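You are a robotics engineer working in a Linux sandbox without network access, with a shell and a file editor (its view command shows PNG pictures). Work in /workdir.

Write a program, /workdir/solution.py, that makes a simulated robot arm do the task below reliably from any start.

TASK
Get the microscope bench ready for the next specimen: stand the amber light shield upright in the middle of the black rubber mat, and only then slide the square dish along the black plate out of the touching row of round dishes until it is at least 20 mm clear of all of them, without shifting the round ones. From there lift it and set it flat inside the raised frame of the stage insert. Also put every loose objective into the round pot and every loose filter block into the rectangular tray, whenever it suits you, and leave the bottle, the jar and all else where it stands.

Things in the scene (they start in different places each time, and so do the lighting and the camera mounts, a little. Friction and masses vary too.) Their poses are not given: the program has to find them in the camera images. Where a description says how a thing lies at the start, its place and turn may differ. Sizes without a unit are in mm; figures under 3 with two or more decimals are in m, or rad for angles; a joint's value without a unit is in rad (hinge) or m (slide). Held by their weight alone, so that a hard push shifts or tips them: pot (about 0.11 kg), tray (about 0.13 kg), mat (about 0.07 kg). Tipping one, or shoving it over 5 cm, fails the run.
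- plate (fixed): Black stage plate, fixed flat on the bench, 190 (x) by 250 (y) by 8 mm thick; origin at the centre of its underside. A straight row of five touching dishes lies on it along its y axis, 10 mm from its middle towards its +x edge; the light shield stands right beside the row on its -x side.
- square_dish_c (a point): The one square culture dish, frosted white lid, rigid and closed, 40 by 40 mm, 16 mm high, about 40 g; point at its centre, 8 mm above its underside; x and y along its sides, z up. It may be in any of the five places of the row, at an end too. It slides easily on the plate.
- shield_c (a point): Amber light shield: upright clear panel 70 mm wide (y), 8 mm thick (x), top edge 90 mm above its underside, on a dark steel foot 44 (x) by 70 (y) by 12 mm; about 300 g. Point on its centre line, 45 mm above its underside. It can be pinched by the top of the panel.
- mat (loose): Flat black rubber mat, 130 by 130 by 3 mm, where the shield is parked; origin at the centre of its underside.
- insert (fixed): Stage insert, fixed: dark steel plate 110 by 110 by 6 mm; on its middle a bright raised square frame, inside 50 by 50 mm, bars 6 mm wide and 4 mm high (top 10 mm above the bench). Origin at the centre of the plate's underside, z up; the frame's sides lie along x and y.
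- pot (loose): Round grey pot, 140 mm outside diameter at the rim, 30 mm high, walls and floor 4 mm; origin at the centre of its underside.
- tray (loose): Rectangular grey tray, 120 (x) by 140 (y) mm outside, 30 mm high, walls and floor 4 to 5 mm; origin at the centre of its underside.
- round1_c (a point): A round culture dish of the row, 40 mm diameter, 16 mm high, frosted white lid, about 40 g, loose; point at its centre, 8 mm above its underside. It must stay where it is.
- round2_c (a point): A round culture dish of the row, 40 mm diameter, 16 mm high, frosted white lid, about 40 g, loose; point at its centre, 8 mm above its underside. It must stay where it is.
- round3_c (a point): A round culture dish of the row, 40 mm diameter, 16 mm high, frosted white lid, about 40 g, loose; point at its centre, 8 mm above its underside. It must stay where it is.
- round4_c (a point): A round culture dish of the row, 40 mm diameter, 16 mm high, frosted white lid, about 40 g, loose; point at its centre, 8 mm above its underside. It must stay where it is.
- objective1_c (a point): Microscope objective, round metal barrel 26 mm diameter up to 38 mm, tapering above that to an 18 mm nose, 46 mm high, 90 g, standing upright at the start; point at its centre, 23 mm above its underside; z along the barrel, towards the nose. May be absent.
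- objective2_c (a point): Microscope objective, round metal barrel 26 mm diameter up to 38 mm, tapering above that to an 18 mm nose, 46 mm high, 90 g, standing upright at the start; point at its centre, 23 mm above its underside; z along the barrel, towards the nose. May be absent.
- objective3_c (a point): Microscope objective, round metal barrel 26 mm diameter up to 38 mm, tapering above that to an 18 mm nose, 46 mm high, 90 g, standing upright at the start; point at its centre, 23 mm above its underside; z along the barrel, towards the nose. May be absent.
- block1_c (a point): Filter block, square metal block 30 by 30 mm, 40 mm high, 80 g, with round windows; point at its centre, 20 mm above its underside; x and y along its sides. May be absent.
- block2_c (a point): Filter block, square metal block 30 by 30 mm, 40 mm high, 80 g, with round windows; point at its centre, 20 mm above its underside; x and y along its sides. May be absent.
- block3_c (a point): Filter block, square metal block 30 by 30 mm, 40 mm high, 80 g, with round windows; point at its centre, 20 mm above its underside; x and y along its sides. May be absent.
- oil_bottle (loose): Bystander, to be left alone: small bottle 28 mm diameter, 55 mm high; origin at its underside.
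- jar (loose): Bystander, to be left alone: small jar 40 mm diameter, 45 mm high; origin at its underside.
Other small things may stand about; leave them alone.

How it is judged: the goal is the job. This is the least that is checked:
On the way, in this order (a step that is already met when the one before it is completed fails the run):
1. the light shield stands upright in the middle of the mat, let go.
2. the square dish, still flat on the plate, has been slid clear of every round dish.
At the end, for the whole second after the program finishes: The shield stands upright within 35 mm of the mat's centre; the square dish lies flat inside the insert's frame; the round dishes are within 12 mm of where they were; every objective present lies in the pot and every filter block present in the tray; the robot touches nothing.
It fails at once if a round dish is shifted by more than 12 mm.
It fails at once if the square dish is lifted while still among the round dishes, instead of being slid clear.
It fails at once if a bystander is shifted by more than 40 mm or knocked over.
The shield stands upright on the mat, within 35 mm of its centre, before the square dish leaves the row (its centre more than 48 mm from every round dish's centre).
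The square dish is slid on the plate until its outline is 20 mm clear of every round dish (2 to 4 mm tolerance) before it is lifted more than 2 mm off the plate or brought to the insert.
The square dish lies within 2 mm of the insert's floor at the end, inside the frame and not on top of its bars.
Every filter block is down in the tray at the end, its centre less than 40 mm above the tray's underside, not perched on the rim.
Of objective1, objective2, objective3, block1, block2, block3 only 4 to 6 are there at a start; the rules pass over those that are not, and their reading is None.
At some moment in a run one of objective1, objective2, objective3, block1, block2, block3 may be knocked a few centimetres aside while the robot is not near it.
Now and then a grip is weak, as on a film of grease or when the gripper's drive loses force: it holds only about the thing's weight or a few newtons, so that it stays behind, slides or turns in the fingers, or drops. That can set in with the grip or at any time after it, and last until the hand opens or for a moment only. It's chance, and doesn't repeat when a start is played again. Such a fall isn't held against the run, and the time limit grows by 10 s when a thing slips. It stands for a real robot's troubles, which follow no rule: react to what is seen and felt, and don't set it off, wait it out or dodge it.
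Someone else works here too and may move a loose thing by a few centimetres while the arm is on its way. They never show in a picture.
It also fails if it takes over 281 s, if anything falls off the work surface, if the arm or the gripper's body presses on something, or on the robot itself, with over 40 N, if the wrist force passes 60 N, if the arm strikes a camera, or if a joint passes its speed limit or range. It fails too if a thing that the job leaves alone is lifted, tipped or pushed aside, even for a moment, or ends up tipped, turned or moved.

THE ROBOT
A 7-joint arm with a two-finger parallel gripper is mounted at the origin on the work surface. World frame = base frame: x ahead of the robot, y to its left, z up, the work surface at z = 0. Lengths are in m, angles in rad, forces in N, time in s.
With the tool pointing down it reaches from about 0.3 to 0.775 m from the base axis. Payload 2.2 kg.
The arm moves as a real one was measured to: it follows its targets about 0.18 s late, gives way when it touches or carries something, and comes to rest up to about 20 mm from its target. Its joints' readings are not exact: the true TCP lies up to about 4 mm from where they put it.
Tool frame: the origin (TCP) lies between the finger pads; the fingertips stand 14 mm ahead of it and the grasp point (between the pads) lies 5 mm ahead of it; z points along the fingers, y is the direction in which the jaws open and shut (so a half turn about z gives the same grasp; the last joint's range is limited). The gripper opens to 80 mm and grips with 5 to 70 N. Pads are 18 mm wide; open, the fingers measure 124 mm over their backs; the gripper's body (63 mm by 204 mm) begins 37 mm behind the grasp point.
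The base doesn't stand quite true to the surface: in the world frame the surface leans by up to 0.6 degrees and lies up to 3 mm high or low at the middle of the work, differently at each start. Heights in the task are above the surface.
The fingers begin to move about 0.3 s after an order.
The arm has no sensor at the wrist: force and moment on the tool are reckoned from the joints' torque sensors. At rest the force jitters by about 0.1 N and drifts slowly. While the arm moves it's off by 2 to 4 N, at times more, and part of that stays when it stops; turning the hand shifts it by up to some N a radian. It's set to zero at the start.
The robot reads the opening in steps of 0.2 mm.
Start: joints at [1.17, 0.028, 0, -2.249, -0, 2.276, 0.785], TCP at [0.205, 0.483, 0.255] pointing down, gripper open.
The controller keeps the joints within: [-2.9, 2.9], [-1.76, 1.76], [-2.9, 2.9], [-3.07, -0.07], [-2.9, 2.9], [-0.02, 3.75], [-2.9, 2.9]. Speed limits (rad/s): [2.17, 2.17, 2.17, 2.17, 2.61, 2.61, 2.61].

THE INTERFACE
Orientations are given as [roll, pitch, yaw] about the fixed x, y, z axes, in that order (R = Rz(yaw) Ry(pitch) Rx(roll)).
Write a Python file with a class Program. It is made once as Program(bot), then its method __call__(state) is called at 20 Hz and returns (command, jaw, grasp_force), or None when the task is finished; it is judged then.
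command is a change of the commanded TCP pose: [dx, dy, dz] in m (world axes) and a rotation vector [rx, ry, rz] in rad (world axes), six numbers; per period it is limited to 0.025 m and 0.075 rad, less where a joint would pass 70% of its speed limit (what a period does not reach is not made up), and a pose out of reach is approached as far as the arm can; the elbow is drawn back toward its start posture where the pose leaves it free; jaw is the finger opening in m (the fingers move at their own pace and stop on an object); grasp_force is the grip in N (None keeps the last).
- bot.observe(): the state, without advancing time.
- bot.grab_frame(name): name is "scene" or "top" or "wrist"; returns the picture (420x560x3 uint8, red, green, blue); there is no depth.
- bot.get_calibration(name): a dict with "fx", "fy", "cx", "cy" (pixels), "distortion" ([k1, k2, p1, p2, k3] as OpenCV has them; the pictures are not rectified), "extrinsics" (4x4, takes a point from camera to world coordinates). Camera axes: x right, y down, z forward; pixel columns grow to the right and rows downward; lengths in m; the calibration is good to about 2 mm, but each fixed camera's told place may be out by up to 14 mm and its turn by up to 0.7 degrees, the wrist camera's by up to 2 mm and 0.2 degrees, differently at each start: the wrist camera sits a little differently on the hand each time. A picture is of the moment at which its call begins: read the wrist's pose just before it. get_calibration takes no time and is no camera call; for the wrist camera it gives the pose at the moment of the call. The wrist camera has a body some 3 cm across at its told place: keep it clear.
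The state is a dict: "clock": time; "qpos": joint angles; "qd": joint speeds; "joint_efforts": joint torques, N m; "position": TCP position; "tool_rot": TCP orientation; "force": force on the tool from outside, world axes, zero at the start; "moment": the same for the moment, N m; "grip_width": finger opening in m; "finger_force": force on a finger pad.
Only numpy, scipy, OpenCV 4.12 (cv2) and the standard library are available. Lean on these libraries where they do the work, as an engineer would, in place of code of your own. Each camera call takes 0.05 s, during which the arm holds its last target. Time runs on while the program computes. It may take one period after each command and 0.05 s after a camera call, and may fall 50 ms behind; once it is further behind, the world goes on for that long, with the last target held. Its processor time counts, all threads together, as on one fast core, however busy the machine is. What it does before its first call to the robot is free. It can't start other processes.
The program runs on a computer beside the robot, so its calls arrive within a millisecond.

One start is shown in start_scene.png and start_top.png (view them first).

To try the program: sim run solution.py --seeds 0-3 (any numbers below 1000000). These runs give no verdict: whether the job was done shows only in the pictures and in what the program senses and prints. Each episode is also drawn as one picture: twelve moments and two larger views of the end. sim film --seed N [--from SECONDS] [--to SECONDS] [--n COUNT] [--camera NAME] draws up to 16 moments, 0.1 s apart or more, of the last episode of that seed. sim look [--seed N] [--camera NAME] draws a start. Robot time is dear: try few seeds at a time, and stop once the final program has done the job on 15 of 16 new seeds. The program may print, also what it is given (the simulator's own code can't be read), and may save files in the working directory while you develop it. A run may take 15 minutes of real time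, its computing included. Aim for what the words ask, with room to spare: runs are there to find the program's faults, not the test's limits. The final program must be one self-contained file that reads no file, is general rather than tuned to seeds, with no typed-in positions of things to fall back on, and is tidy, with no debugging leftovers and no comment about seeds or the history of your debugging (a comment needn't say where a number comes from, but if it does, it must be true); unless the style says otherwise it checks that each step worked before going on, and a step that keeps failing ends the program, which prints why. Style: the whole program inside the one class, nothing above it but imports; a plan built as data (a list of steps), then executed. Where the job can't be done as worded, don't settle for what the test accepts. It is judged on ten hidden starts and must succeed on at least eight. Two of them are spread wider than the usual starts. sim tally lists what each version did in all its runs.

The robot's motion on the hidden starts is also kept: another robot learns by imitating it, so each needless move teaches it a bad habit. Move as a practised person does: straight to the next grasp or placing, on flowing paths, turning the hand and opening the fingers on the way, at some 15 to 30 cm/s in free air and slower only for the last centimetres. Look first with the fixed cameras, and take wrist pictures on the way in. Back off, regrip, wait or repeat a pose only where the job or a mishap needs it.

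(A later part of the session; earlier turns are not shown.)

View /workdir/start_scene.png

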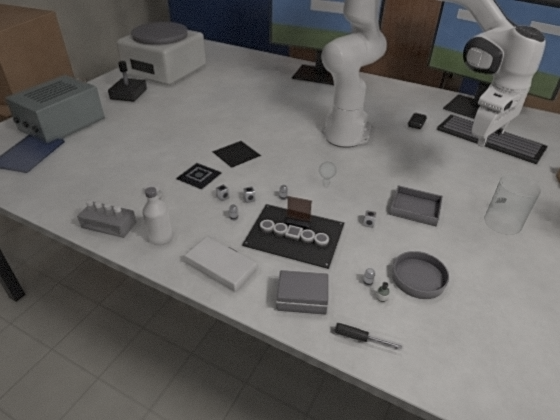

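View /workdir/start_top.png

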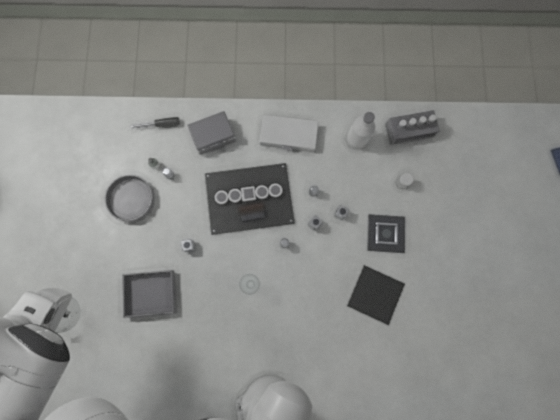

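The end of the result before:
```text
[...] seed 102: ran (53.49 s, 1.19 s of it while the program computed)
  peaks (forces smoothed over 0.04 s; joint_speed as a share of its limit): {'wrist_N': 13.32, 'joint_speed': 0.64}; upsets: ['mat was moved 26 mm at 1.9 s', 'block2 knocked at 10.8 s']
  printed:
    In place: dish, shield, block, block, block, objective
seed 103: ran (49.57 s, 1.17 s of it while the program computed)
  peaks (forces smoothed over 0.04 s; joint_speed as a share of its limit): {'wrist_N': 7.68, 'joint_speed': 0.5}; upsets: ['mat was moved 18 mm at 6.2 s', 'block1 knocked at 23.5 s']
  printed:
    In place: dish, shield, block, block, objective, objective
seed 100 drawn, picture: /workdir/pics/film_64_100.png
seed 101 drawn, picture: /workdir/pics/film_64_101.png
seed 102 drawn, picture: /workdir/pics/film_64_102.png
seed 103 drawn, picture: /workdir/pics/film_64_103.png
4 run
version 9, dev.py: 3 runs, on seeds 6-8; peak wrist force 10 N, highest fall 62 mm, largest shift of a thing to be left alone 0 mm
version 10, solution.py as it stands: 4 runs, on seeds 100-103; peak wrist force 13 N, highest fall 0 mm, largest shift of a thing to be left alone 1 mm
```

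```bash
cd /workdir && cat > ends.py <<'E'
import cv2,sys,glob,numpy as np
R=[]
for k in sys.argv[1:]:
    f=sorted(glob.glob(f'pics/film_*_{k}.png'),key=lambda n:int(n.split('_')[1]))[-1];im=cv2.imread(f)
    a=cv2.resize(im[20:200,10:290],(700,450),interpolation=cv2.INTER_CUBIC);b=cv2.resize(im[470:650,910:1190],(700,450),interpolation=cv2.INTER_CUBIC)
    r=np.hstack([a[:,100:],b[:,100:],im[675:,150:480],im[675:,640:1140]]);r=cv2.convertScaleAbs(r,alpha=1.35);cv2.putText(r,k,(5,30),0,1,(0,255,255),2);R.append(r)
cv2.imwrite('m.png',np.vstack(R))
E
python3 ends.py 100 101 102 103
```

View /workdir/m.png

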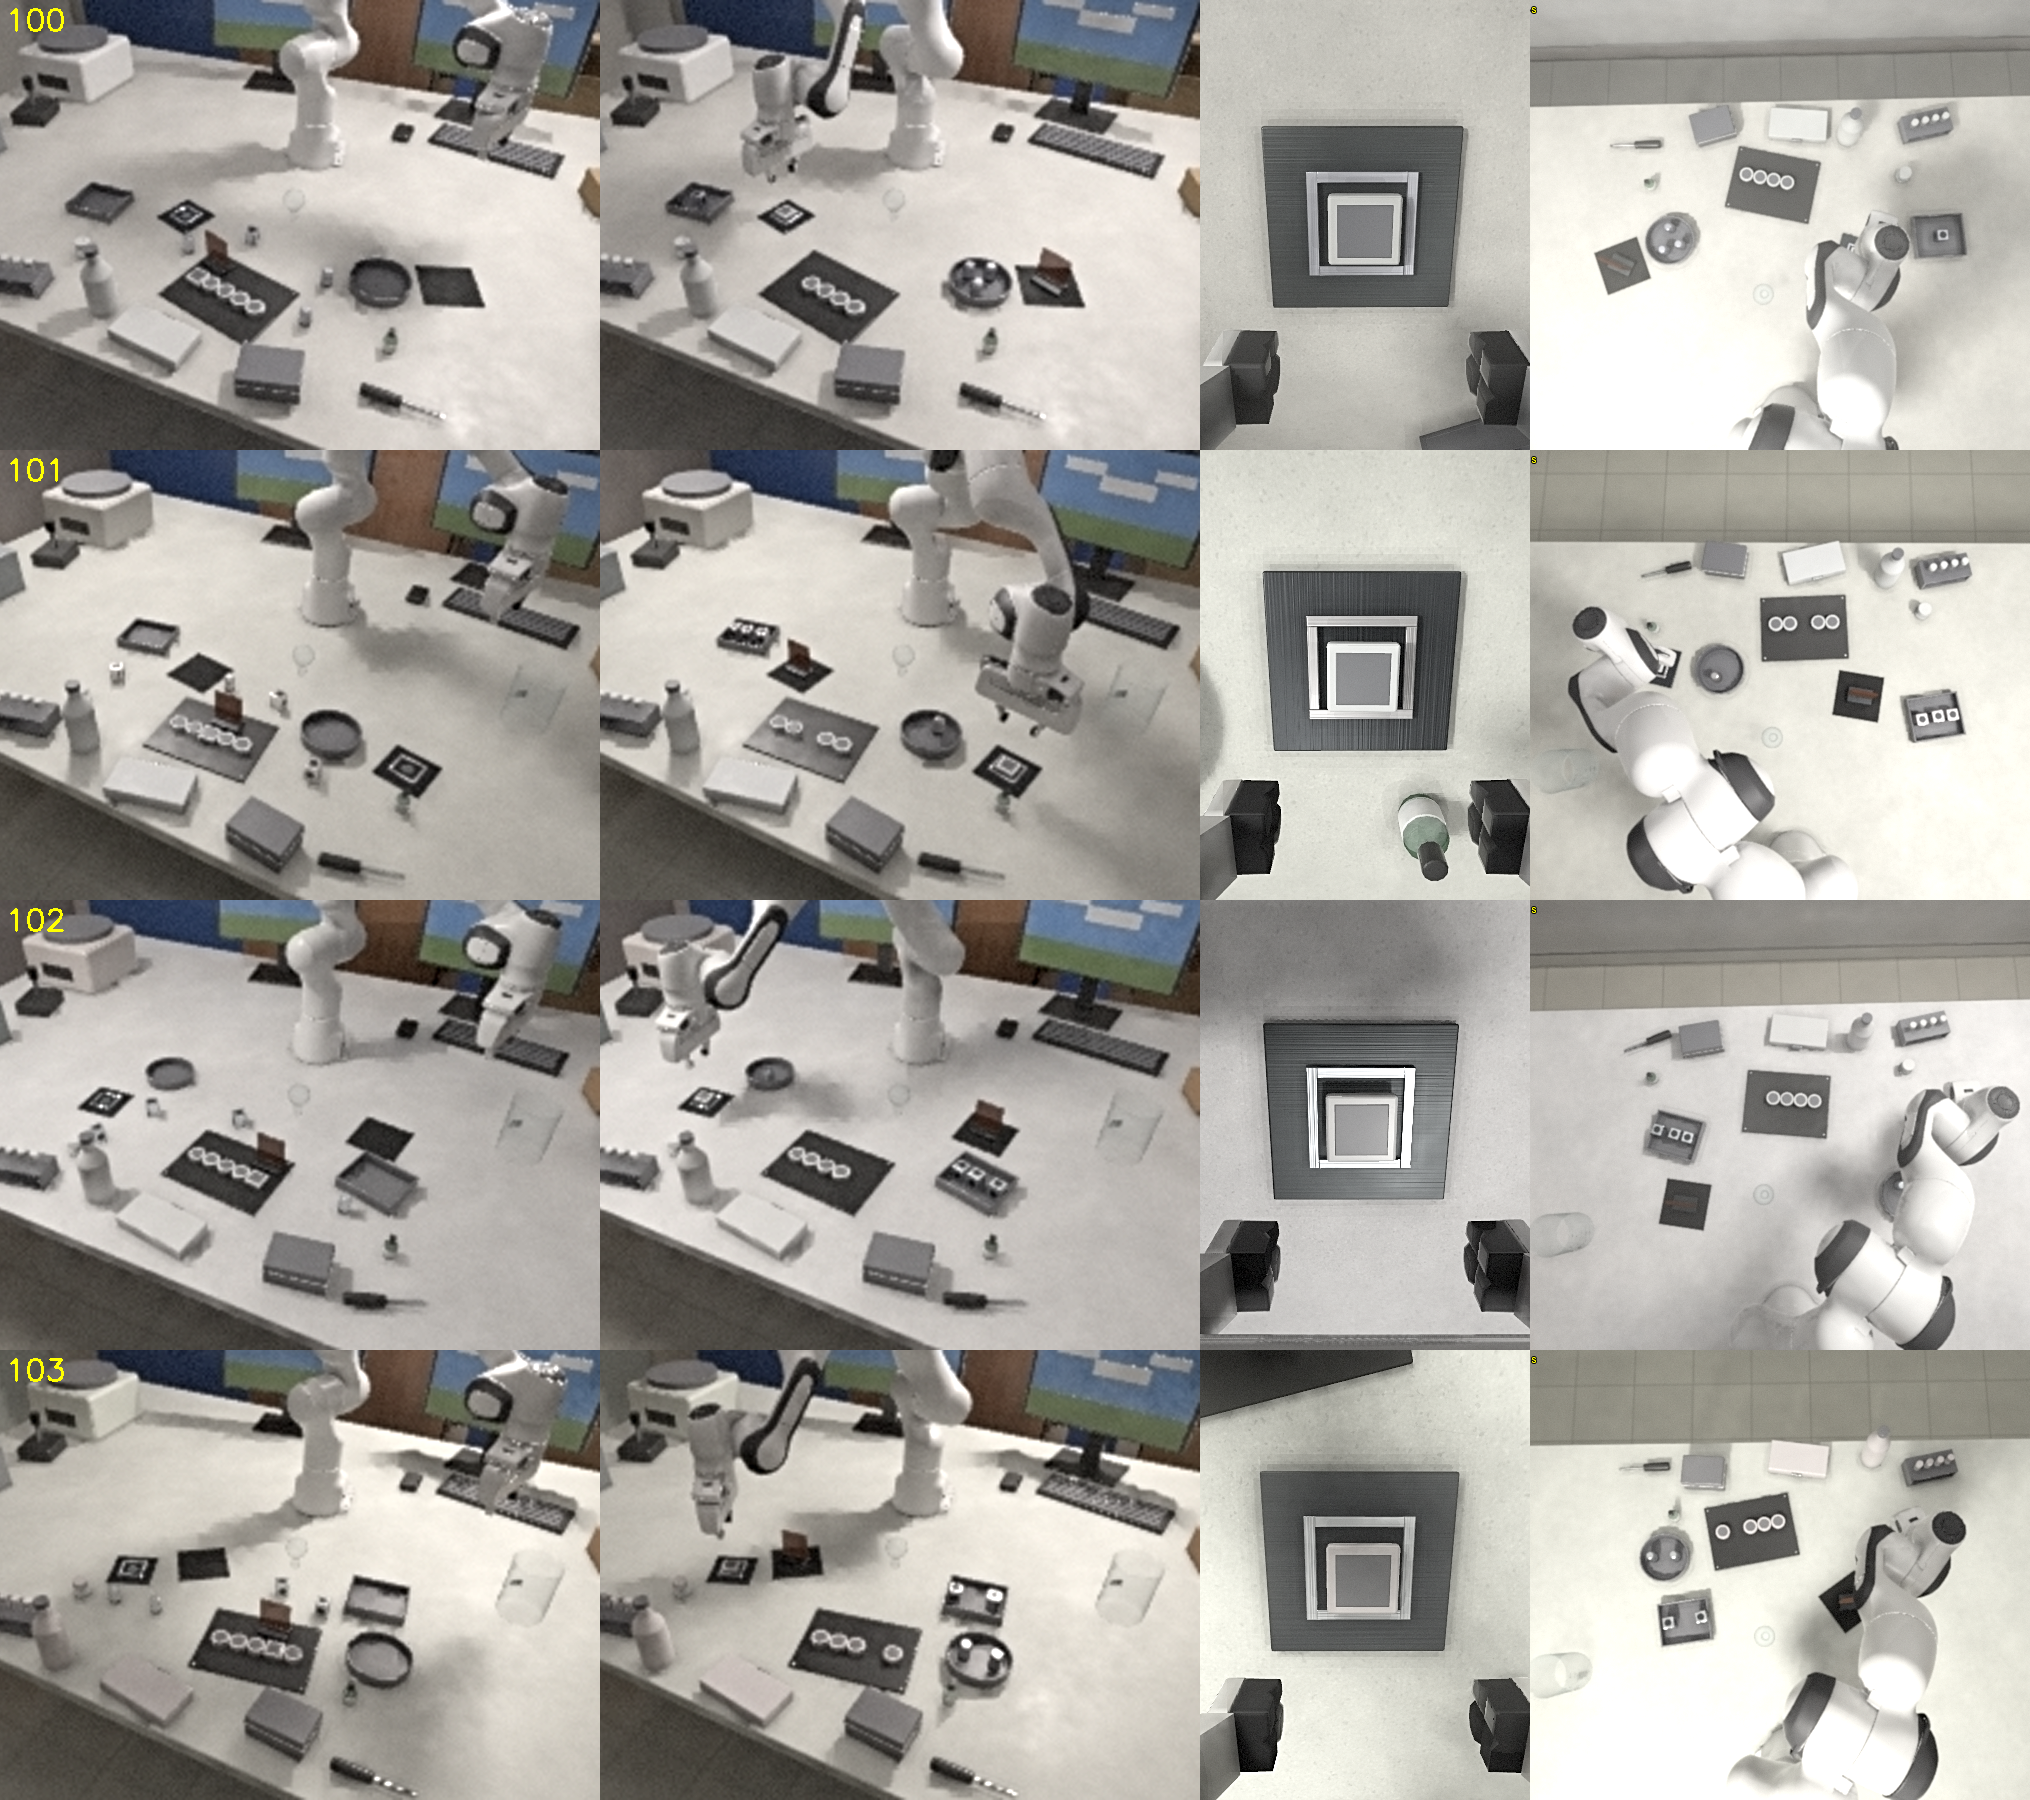

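```bash
cd /workdir && sim run solution.py --seeds 104-107 | grep -v drawn; sim tally | tail -1; python3 ends.py 104 105 106 107
```

View /workdir/m.png

```text
seed 104: ran (61.2 s, 1.1 s of it while the program computed)
  peaks (forces smoothed over 0.04 s; joint_speed as a share of its limit): {'wrist_N': 11.01, 'joint_speed': 0.46}; upsets: ['objective2 knocked at 29.1 s']
  printed:
    In place: dish, shield, block, block, block, objective, objective
seed 105: ran (58.63 s, 1.08 s of it while the program computed)
  peaks (forces smoothed over 0.04 s; joint_speed as a share of its limit): {'wrist_N': 6.67, 'joint_speed': 0.63}; upsets: ['mat was moved 29 mm at 1.9 s', 'block1 knocked at 29.1 s']
  printed:
    In place: dish, shield, block, block, block, objective, objective
seed 106: ran (54.22 s, 0.97 s of it while the program computed)
  peaks (forces smoothed over 0.04 s; joint_speed as a share of its limit): {'wrist_N': 6.98, 'joint_speed': 0.55}; upsets: ['block1 knocked at 45.1 s']
  printed:
    Weak grip on the block at 12.3 s: gripping it anew
    In place: dish, shield, block, block, block, objective
seed 107: ran (67.67 s, 0.97 s of it while the program computed)
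  peaks (forces smoothed over 0.04 s; joint_speed as a share of its limit): {'wrist_N': 6.04, 'joint_speed': 0.58}; upsets: ['objective3 knocked at 51.3 s']
  printed:
    In place: dish, shield, block, block, block, objective, objective, objective
4 run
version 10, solution.py as it stands: 8 runs, on seeds 100-107; peak wrist force 13 N, highest fall 7 mm, largest shift of a thing to be left alone 1 mm
```

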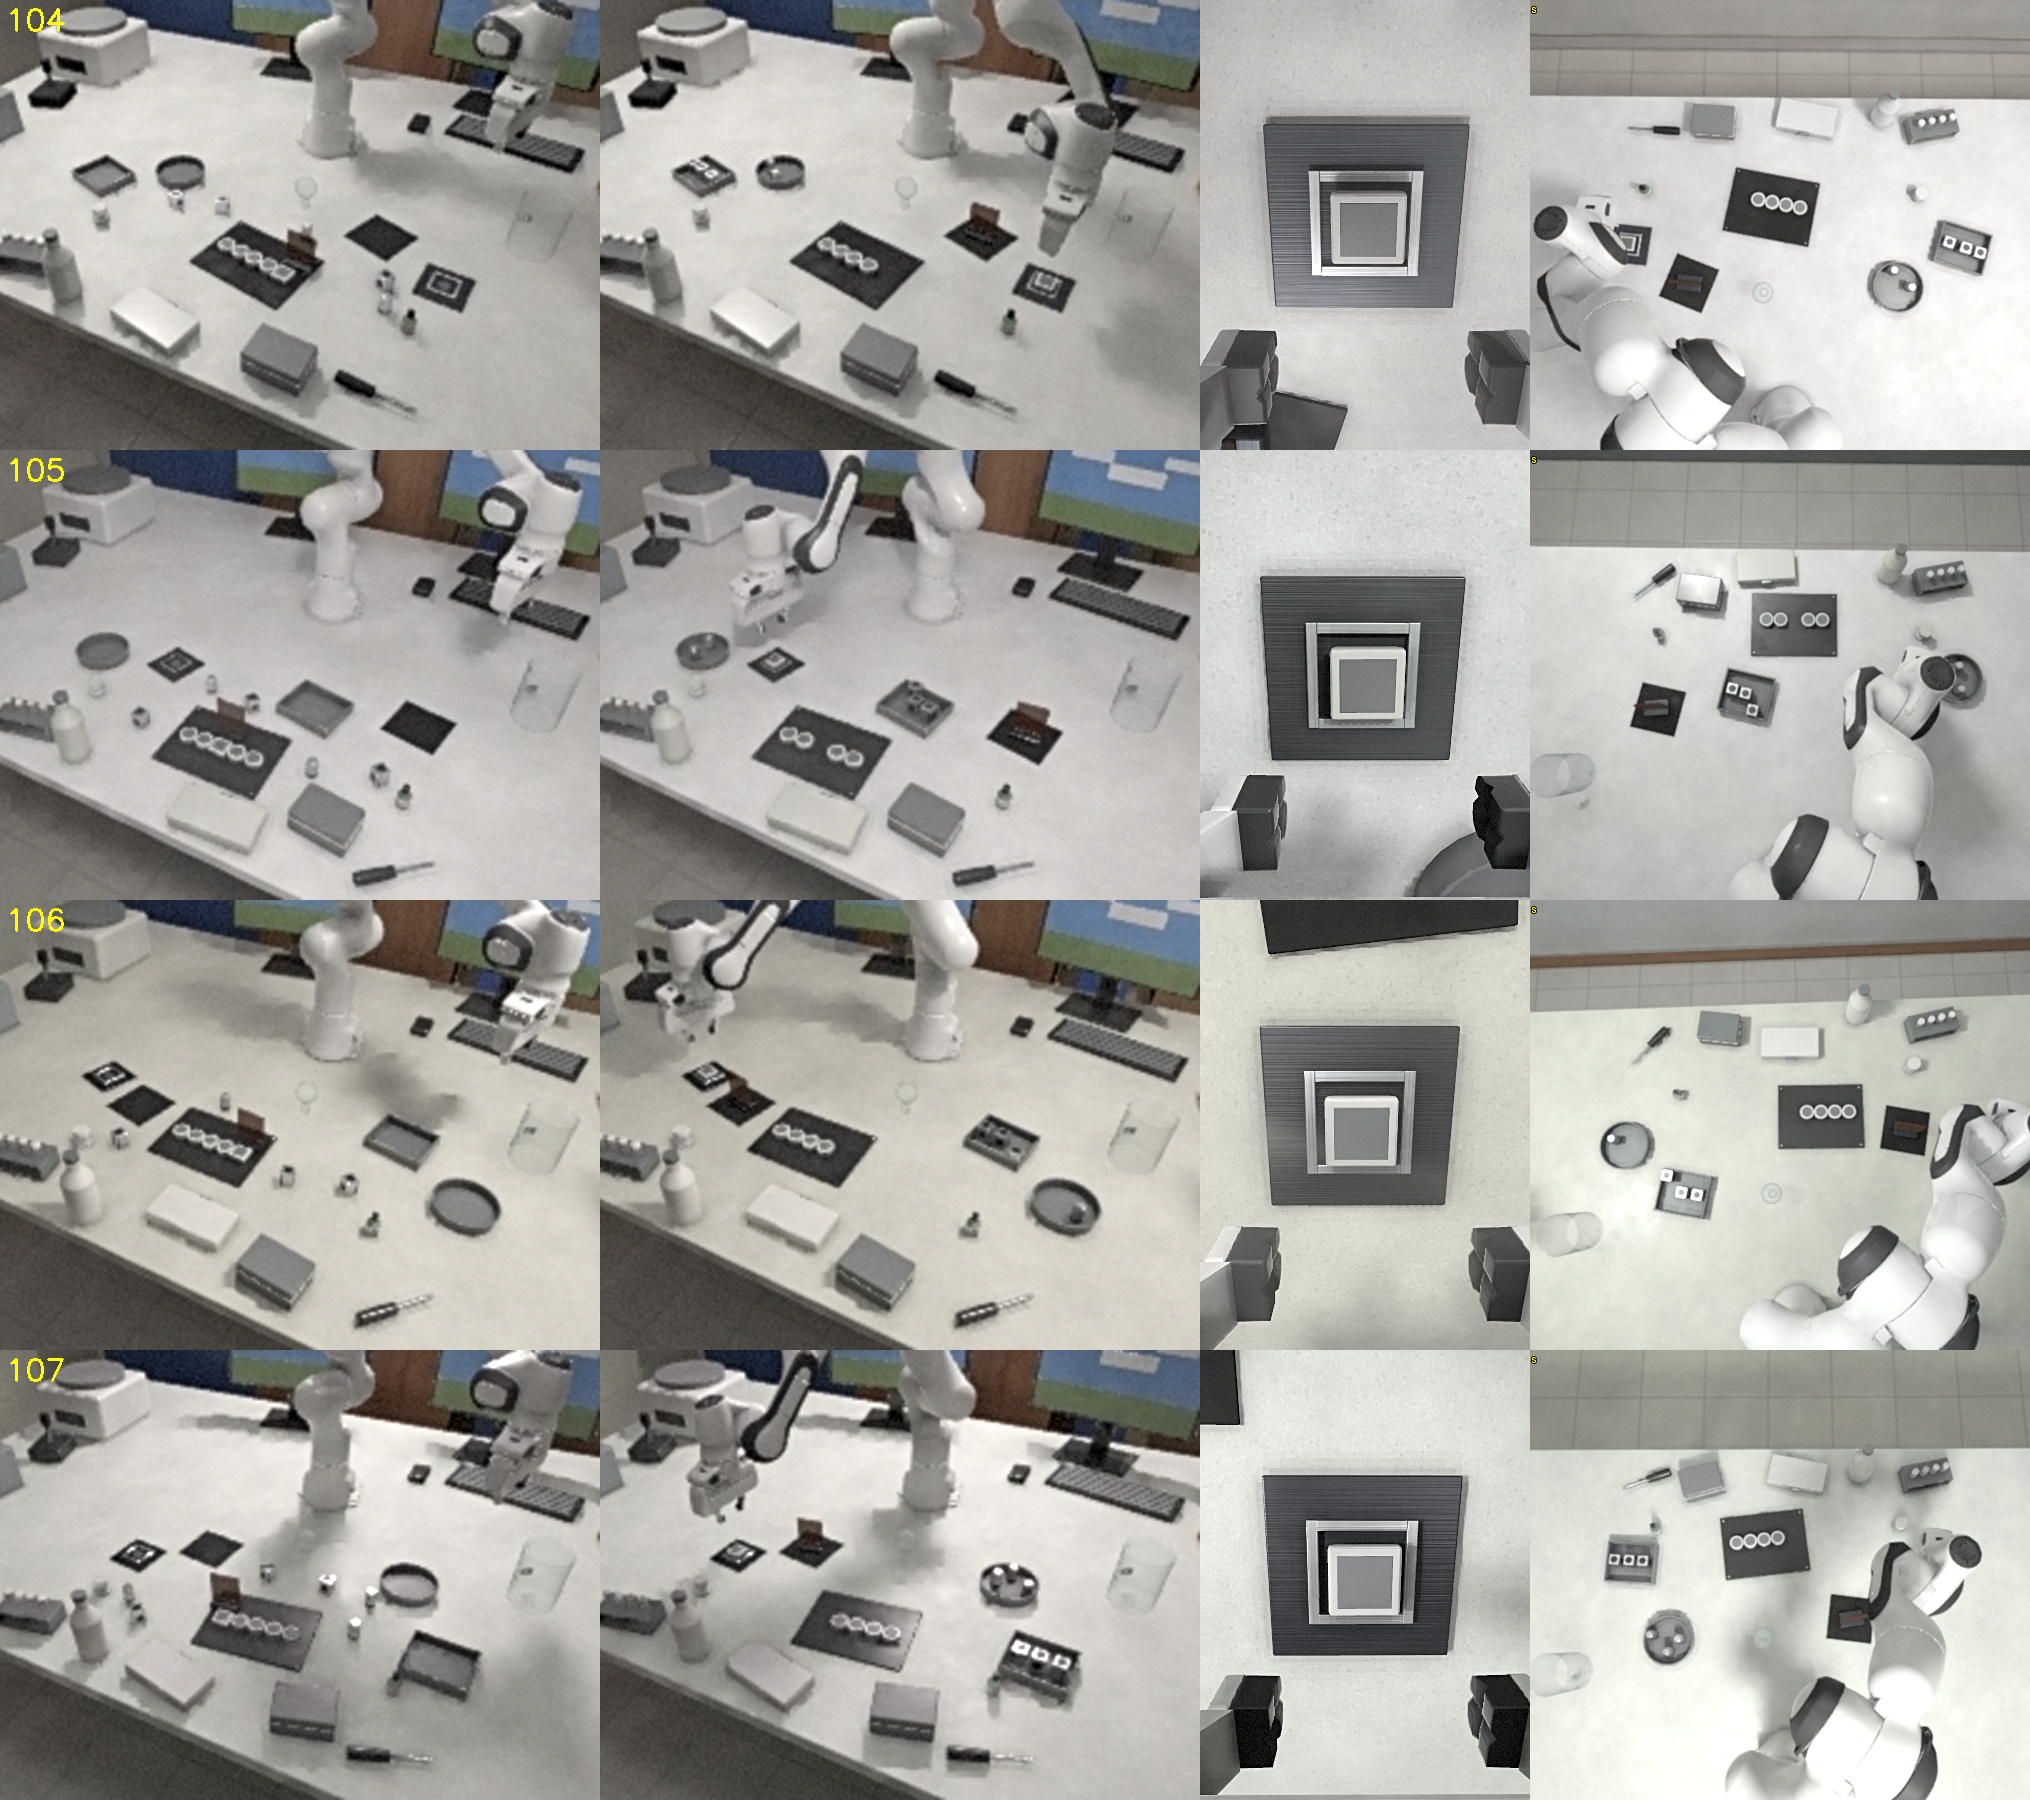

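```bash
cd /workdir && sim film --seed 106 --from 44.8 --to 54 --n 2 --camera top;  sim film --seed 106 --from 44.8 --to 54 --n 2 --camera scene; ls -t pics | head -3; python3 -c "
import cv2,glob
for f in glob.glob('pics/part*106*'): print(f,cv2.imread(f).shape)"
```

```text
picture: /workdir/pics/part_1_106.png
picture: /workdir/pics/part_2_106.png
part_2_106.png
part_1_106.png
film_68_107.png
pics/part_1_106.png (450, 1200, 3)
pics/part_2_106.png (450, 1200, 3)
```

```bash
cd /workdir && python3 -c "
import cv2,numpy as np
a=cv2.imread('pics/part_1_106.png');b=cv2.imread('pics/part_2_106.png')
z=lambda c:cv2.convertScaleAbs(cv2.resize(c,None,fx=5,fy=5,interpolation=cv2.INTER_CUBIC),alpha=1.3)
cv2.imwrite('m.png',np.hstack([z(a[250:340,150:240]),z(a[250:340,750:840]),z(b[185:275,375:465]),z(b[185:275,975:1065])]))"
```

View /workdir/m.png

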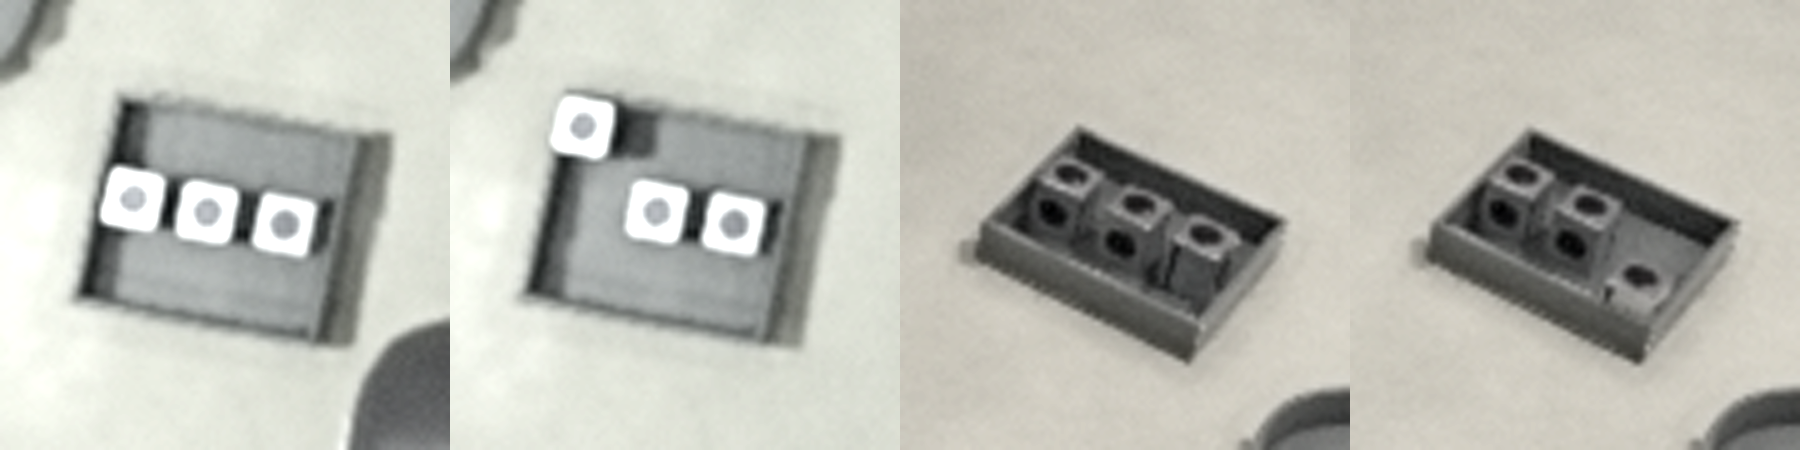

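```bash
cd /workdir && sim run solution.py --seeds 108-111 | grep -v drawn; sim tally | tail -1; python3 ends.py 108 109 110 111
```

View /workdir/m.png

```text
seed 108: ran (47.84 s, 1.09 s of it while the program computed)
  peaks (forces smoothed over 0.04 s; joint_speed as a share of its limit): {'wrist_N': 14.98, 'joint_speed': 0.59}; upsets: ['mat was moved 27 mm at 2.2 s']
  printed:
    In place: dish, shield, block, block, objective, objective
seed 109: ran (107.44 s, 9.99 s of it while the program computed)
  peaks (forces smoothed over 0.04 s; joint_speed as a share of its limit): {'wrist_N': 11.0, 'joint_speed': 0.63}
  printed:
    Setback at 25.7 s, shield to mat: the mat is not where it was expected
    Setback at 45.7 s, shield to mat: the mat is not where it was expected
    Setback at 65.7 s, shield to mat: the mat is not where it was expected
    Setback at 85.8 s, shield to mat: the mat is not where it was expected
    Setback at 105.8 s, shield to mat: the mat is not where it was expected
    Stopped: no success in 5 attempts, shield to mat: the mat is not where it was expected
seed 110: ran (71.17 s, 1.12 s of it while the program computed)
  peaks (forces smoothed over 0.04 s; joint_speed as a share of its limit): {'wrist_N': 7.06, 'joint_speed': 0.63}; upsets: ['block1 knocked at 48.8 s']
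  printed:
    Weak grip on the block at 22.0 s: gripping it anew
    In place: dish, shield, block, block, block, objective, objective, objective
seed 111: ran (65.28 s, 1.12 s of it while the program computed)
  peaks (forces smoothed over 0.04 s; joint_speed as a share of its limit): {'wrist_N': 8.33, 'joint_speed': 0.6}; upsets: ['objective1 knocked at 12.8 s']
  printed:
    In place: dish, shield, block, block, block, objective, objective, objective
4 run
version 10, solution.py as it stands: 12 runs, on seeds 100-111; peak wrist force 15 N, highest fall 9 mm, largest shift of a thing to be left alone 1 mm
```

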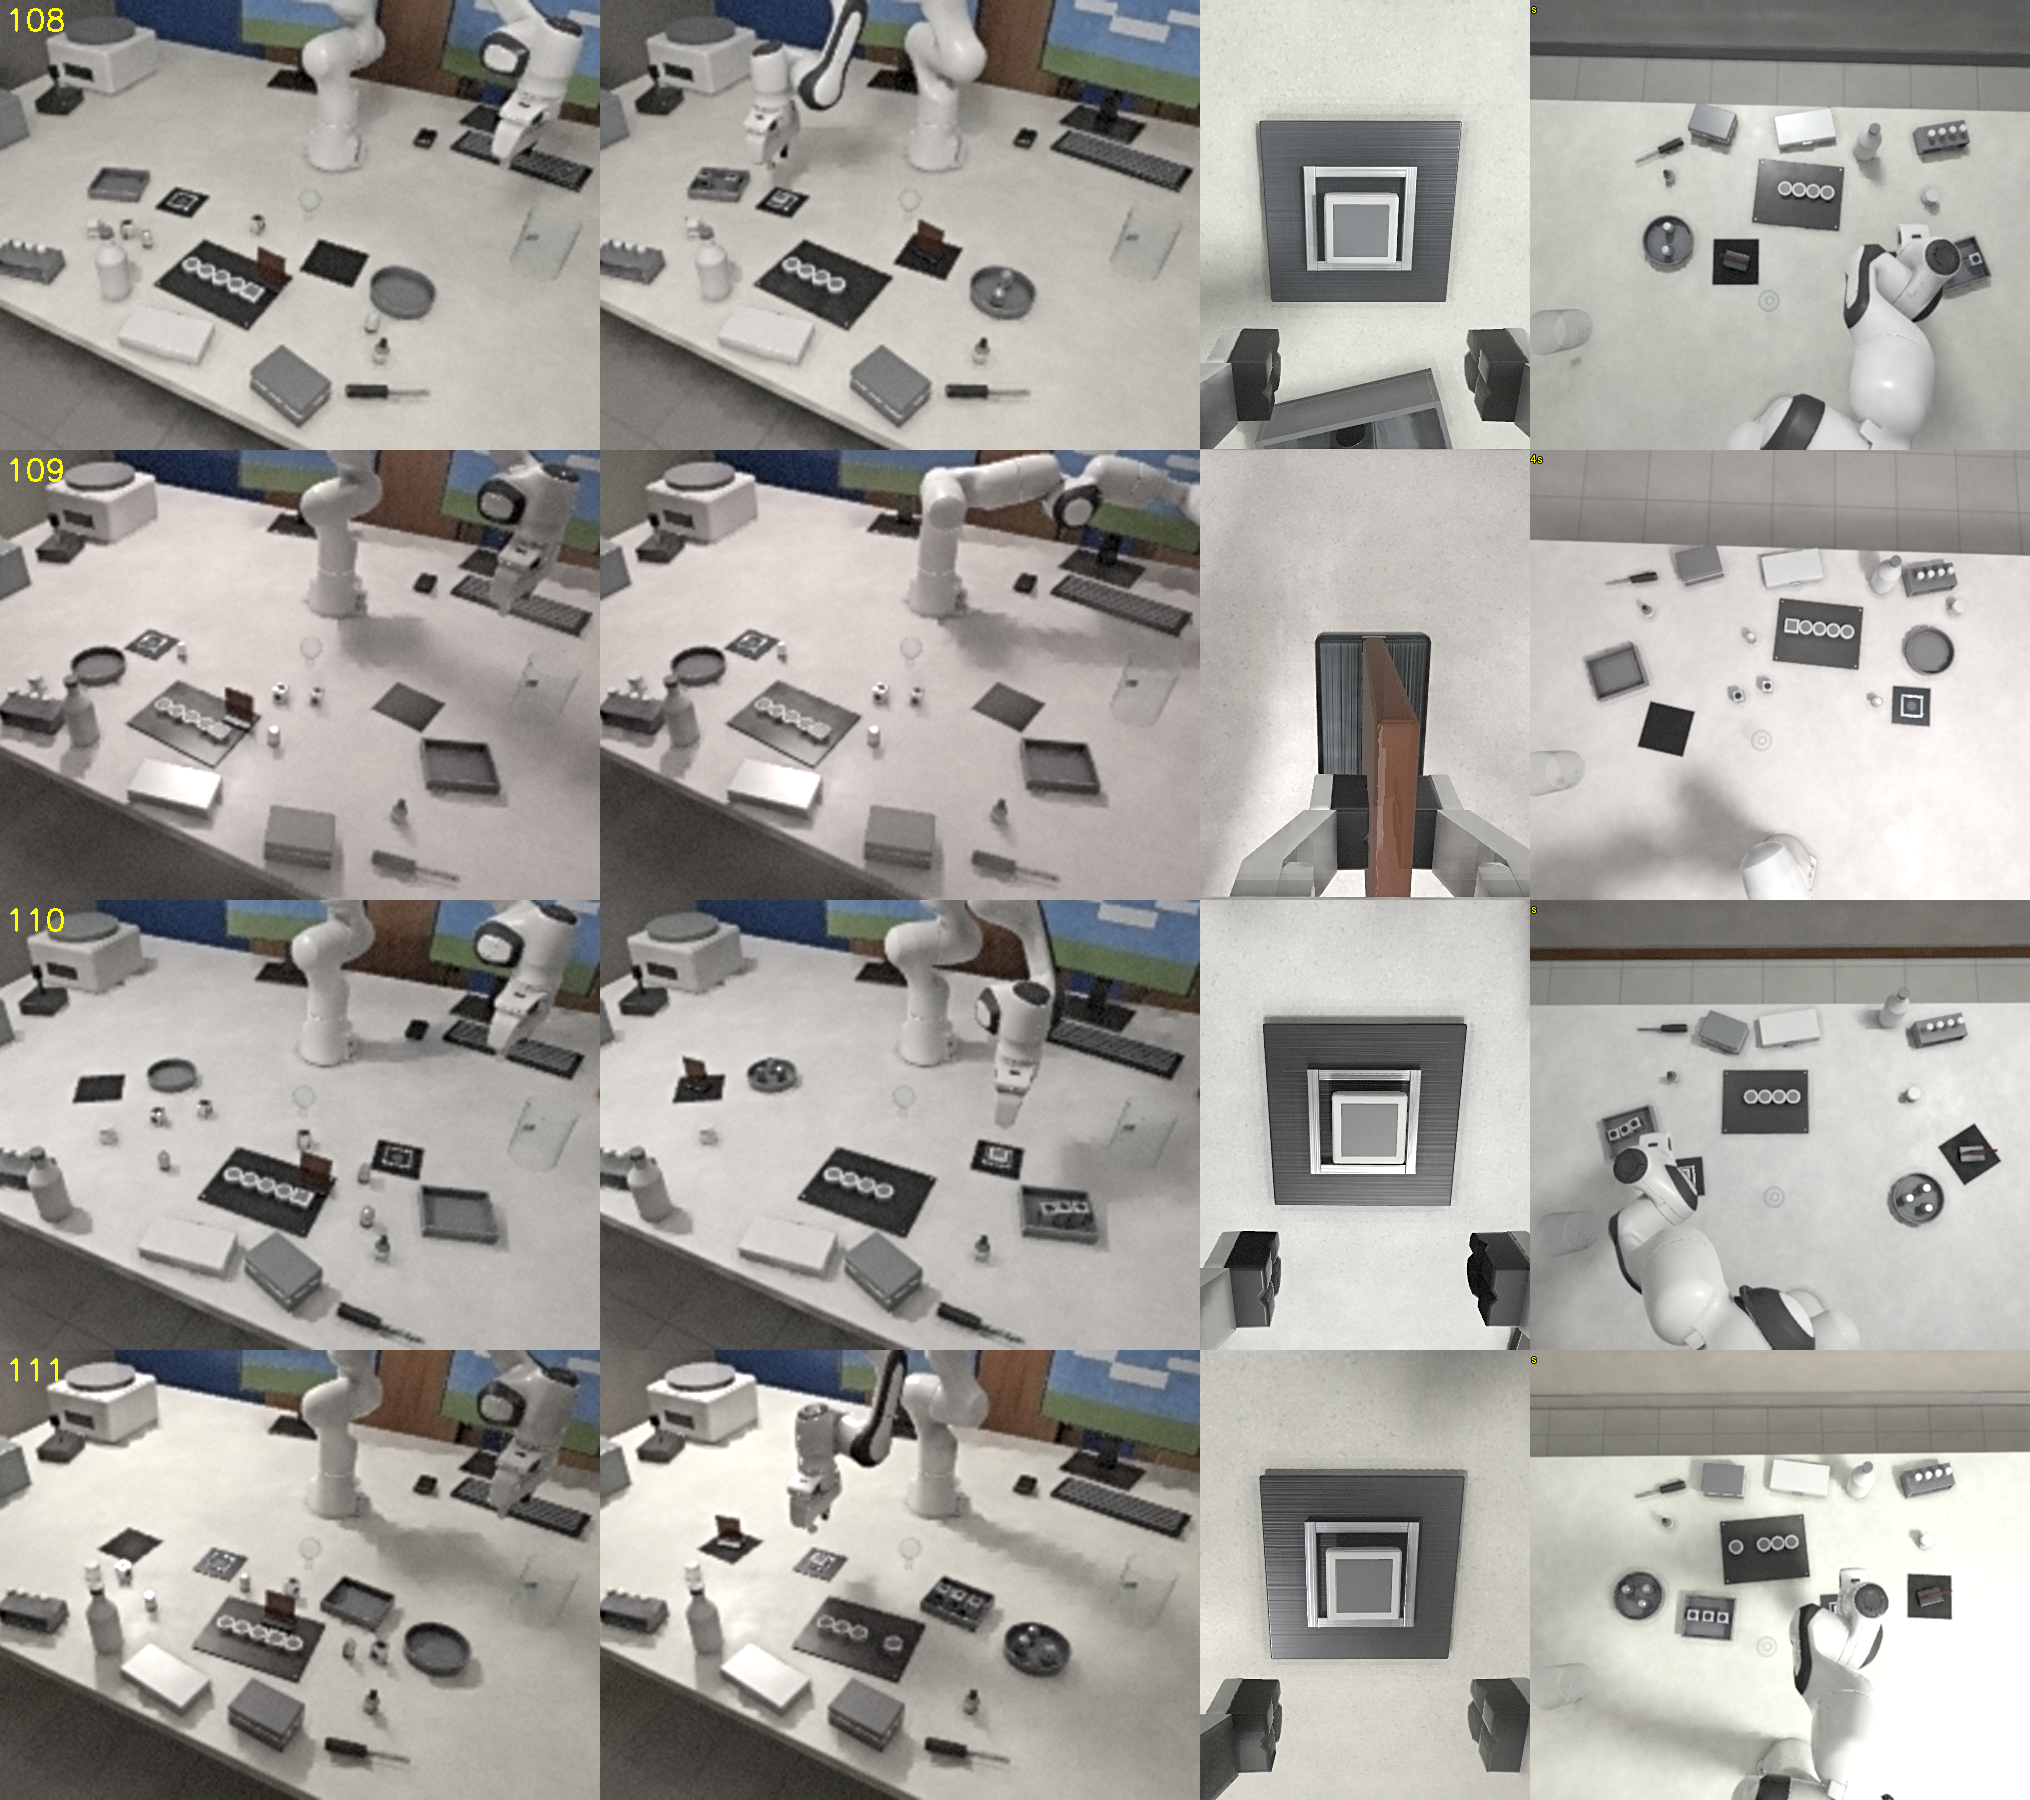

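```bash
cd /workdir && cat still.py; ls s | wc -l
```

```text
import pickle,os
class Program:
    def __init__(s,bot): s.bot=bot
    def __call__(s,st):
        o={n:(s.bot.get_calibration(n),[s.bot.grab_frame(n) for i in range(k)]) for n,k in(('top',3),('scene',3),('wrist',1))}
        pickle.dump(o,open('/workdir/s/%03d.pkl'%len(os.listdir('/workdir/s')),'wb'))
40
```

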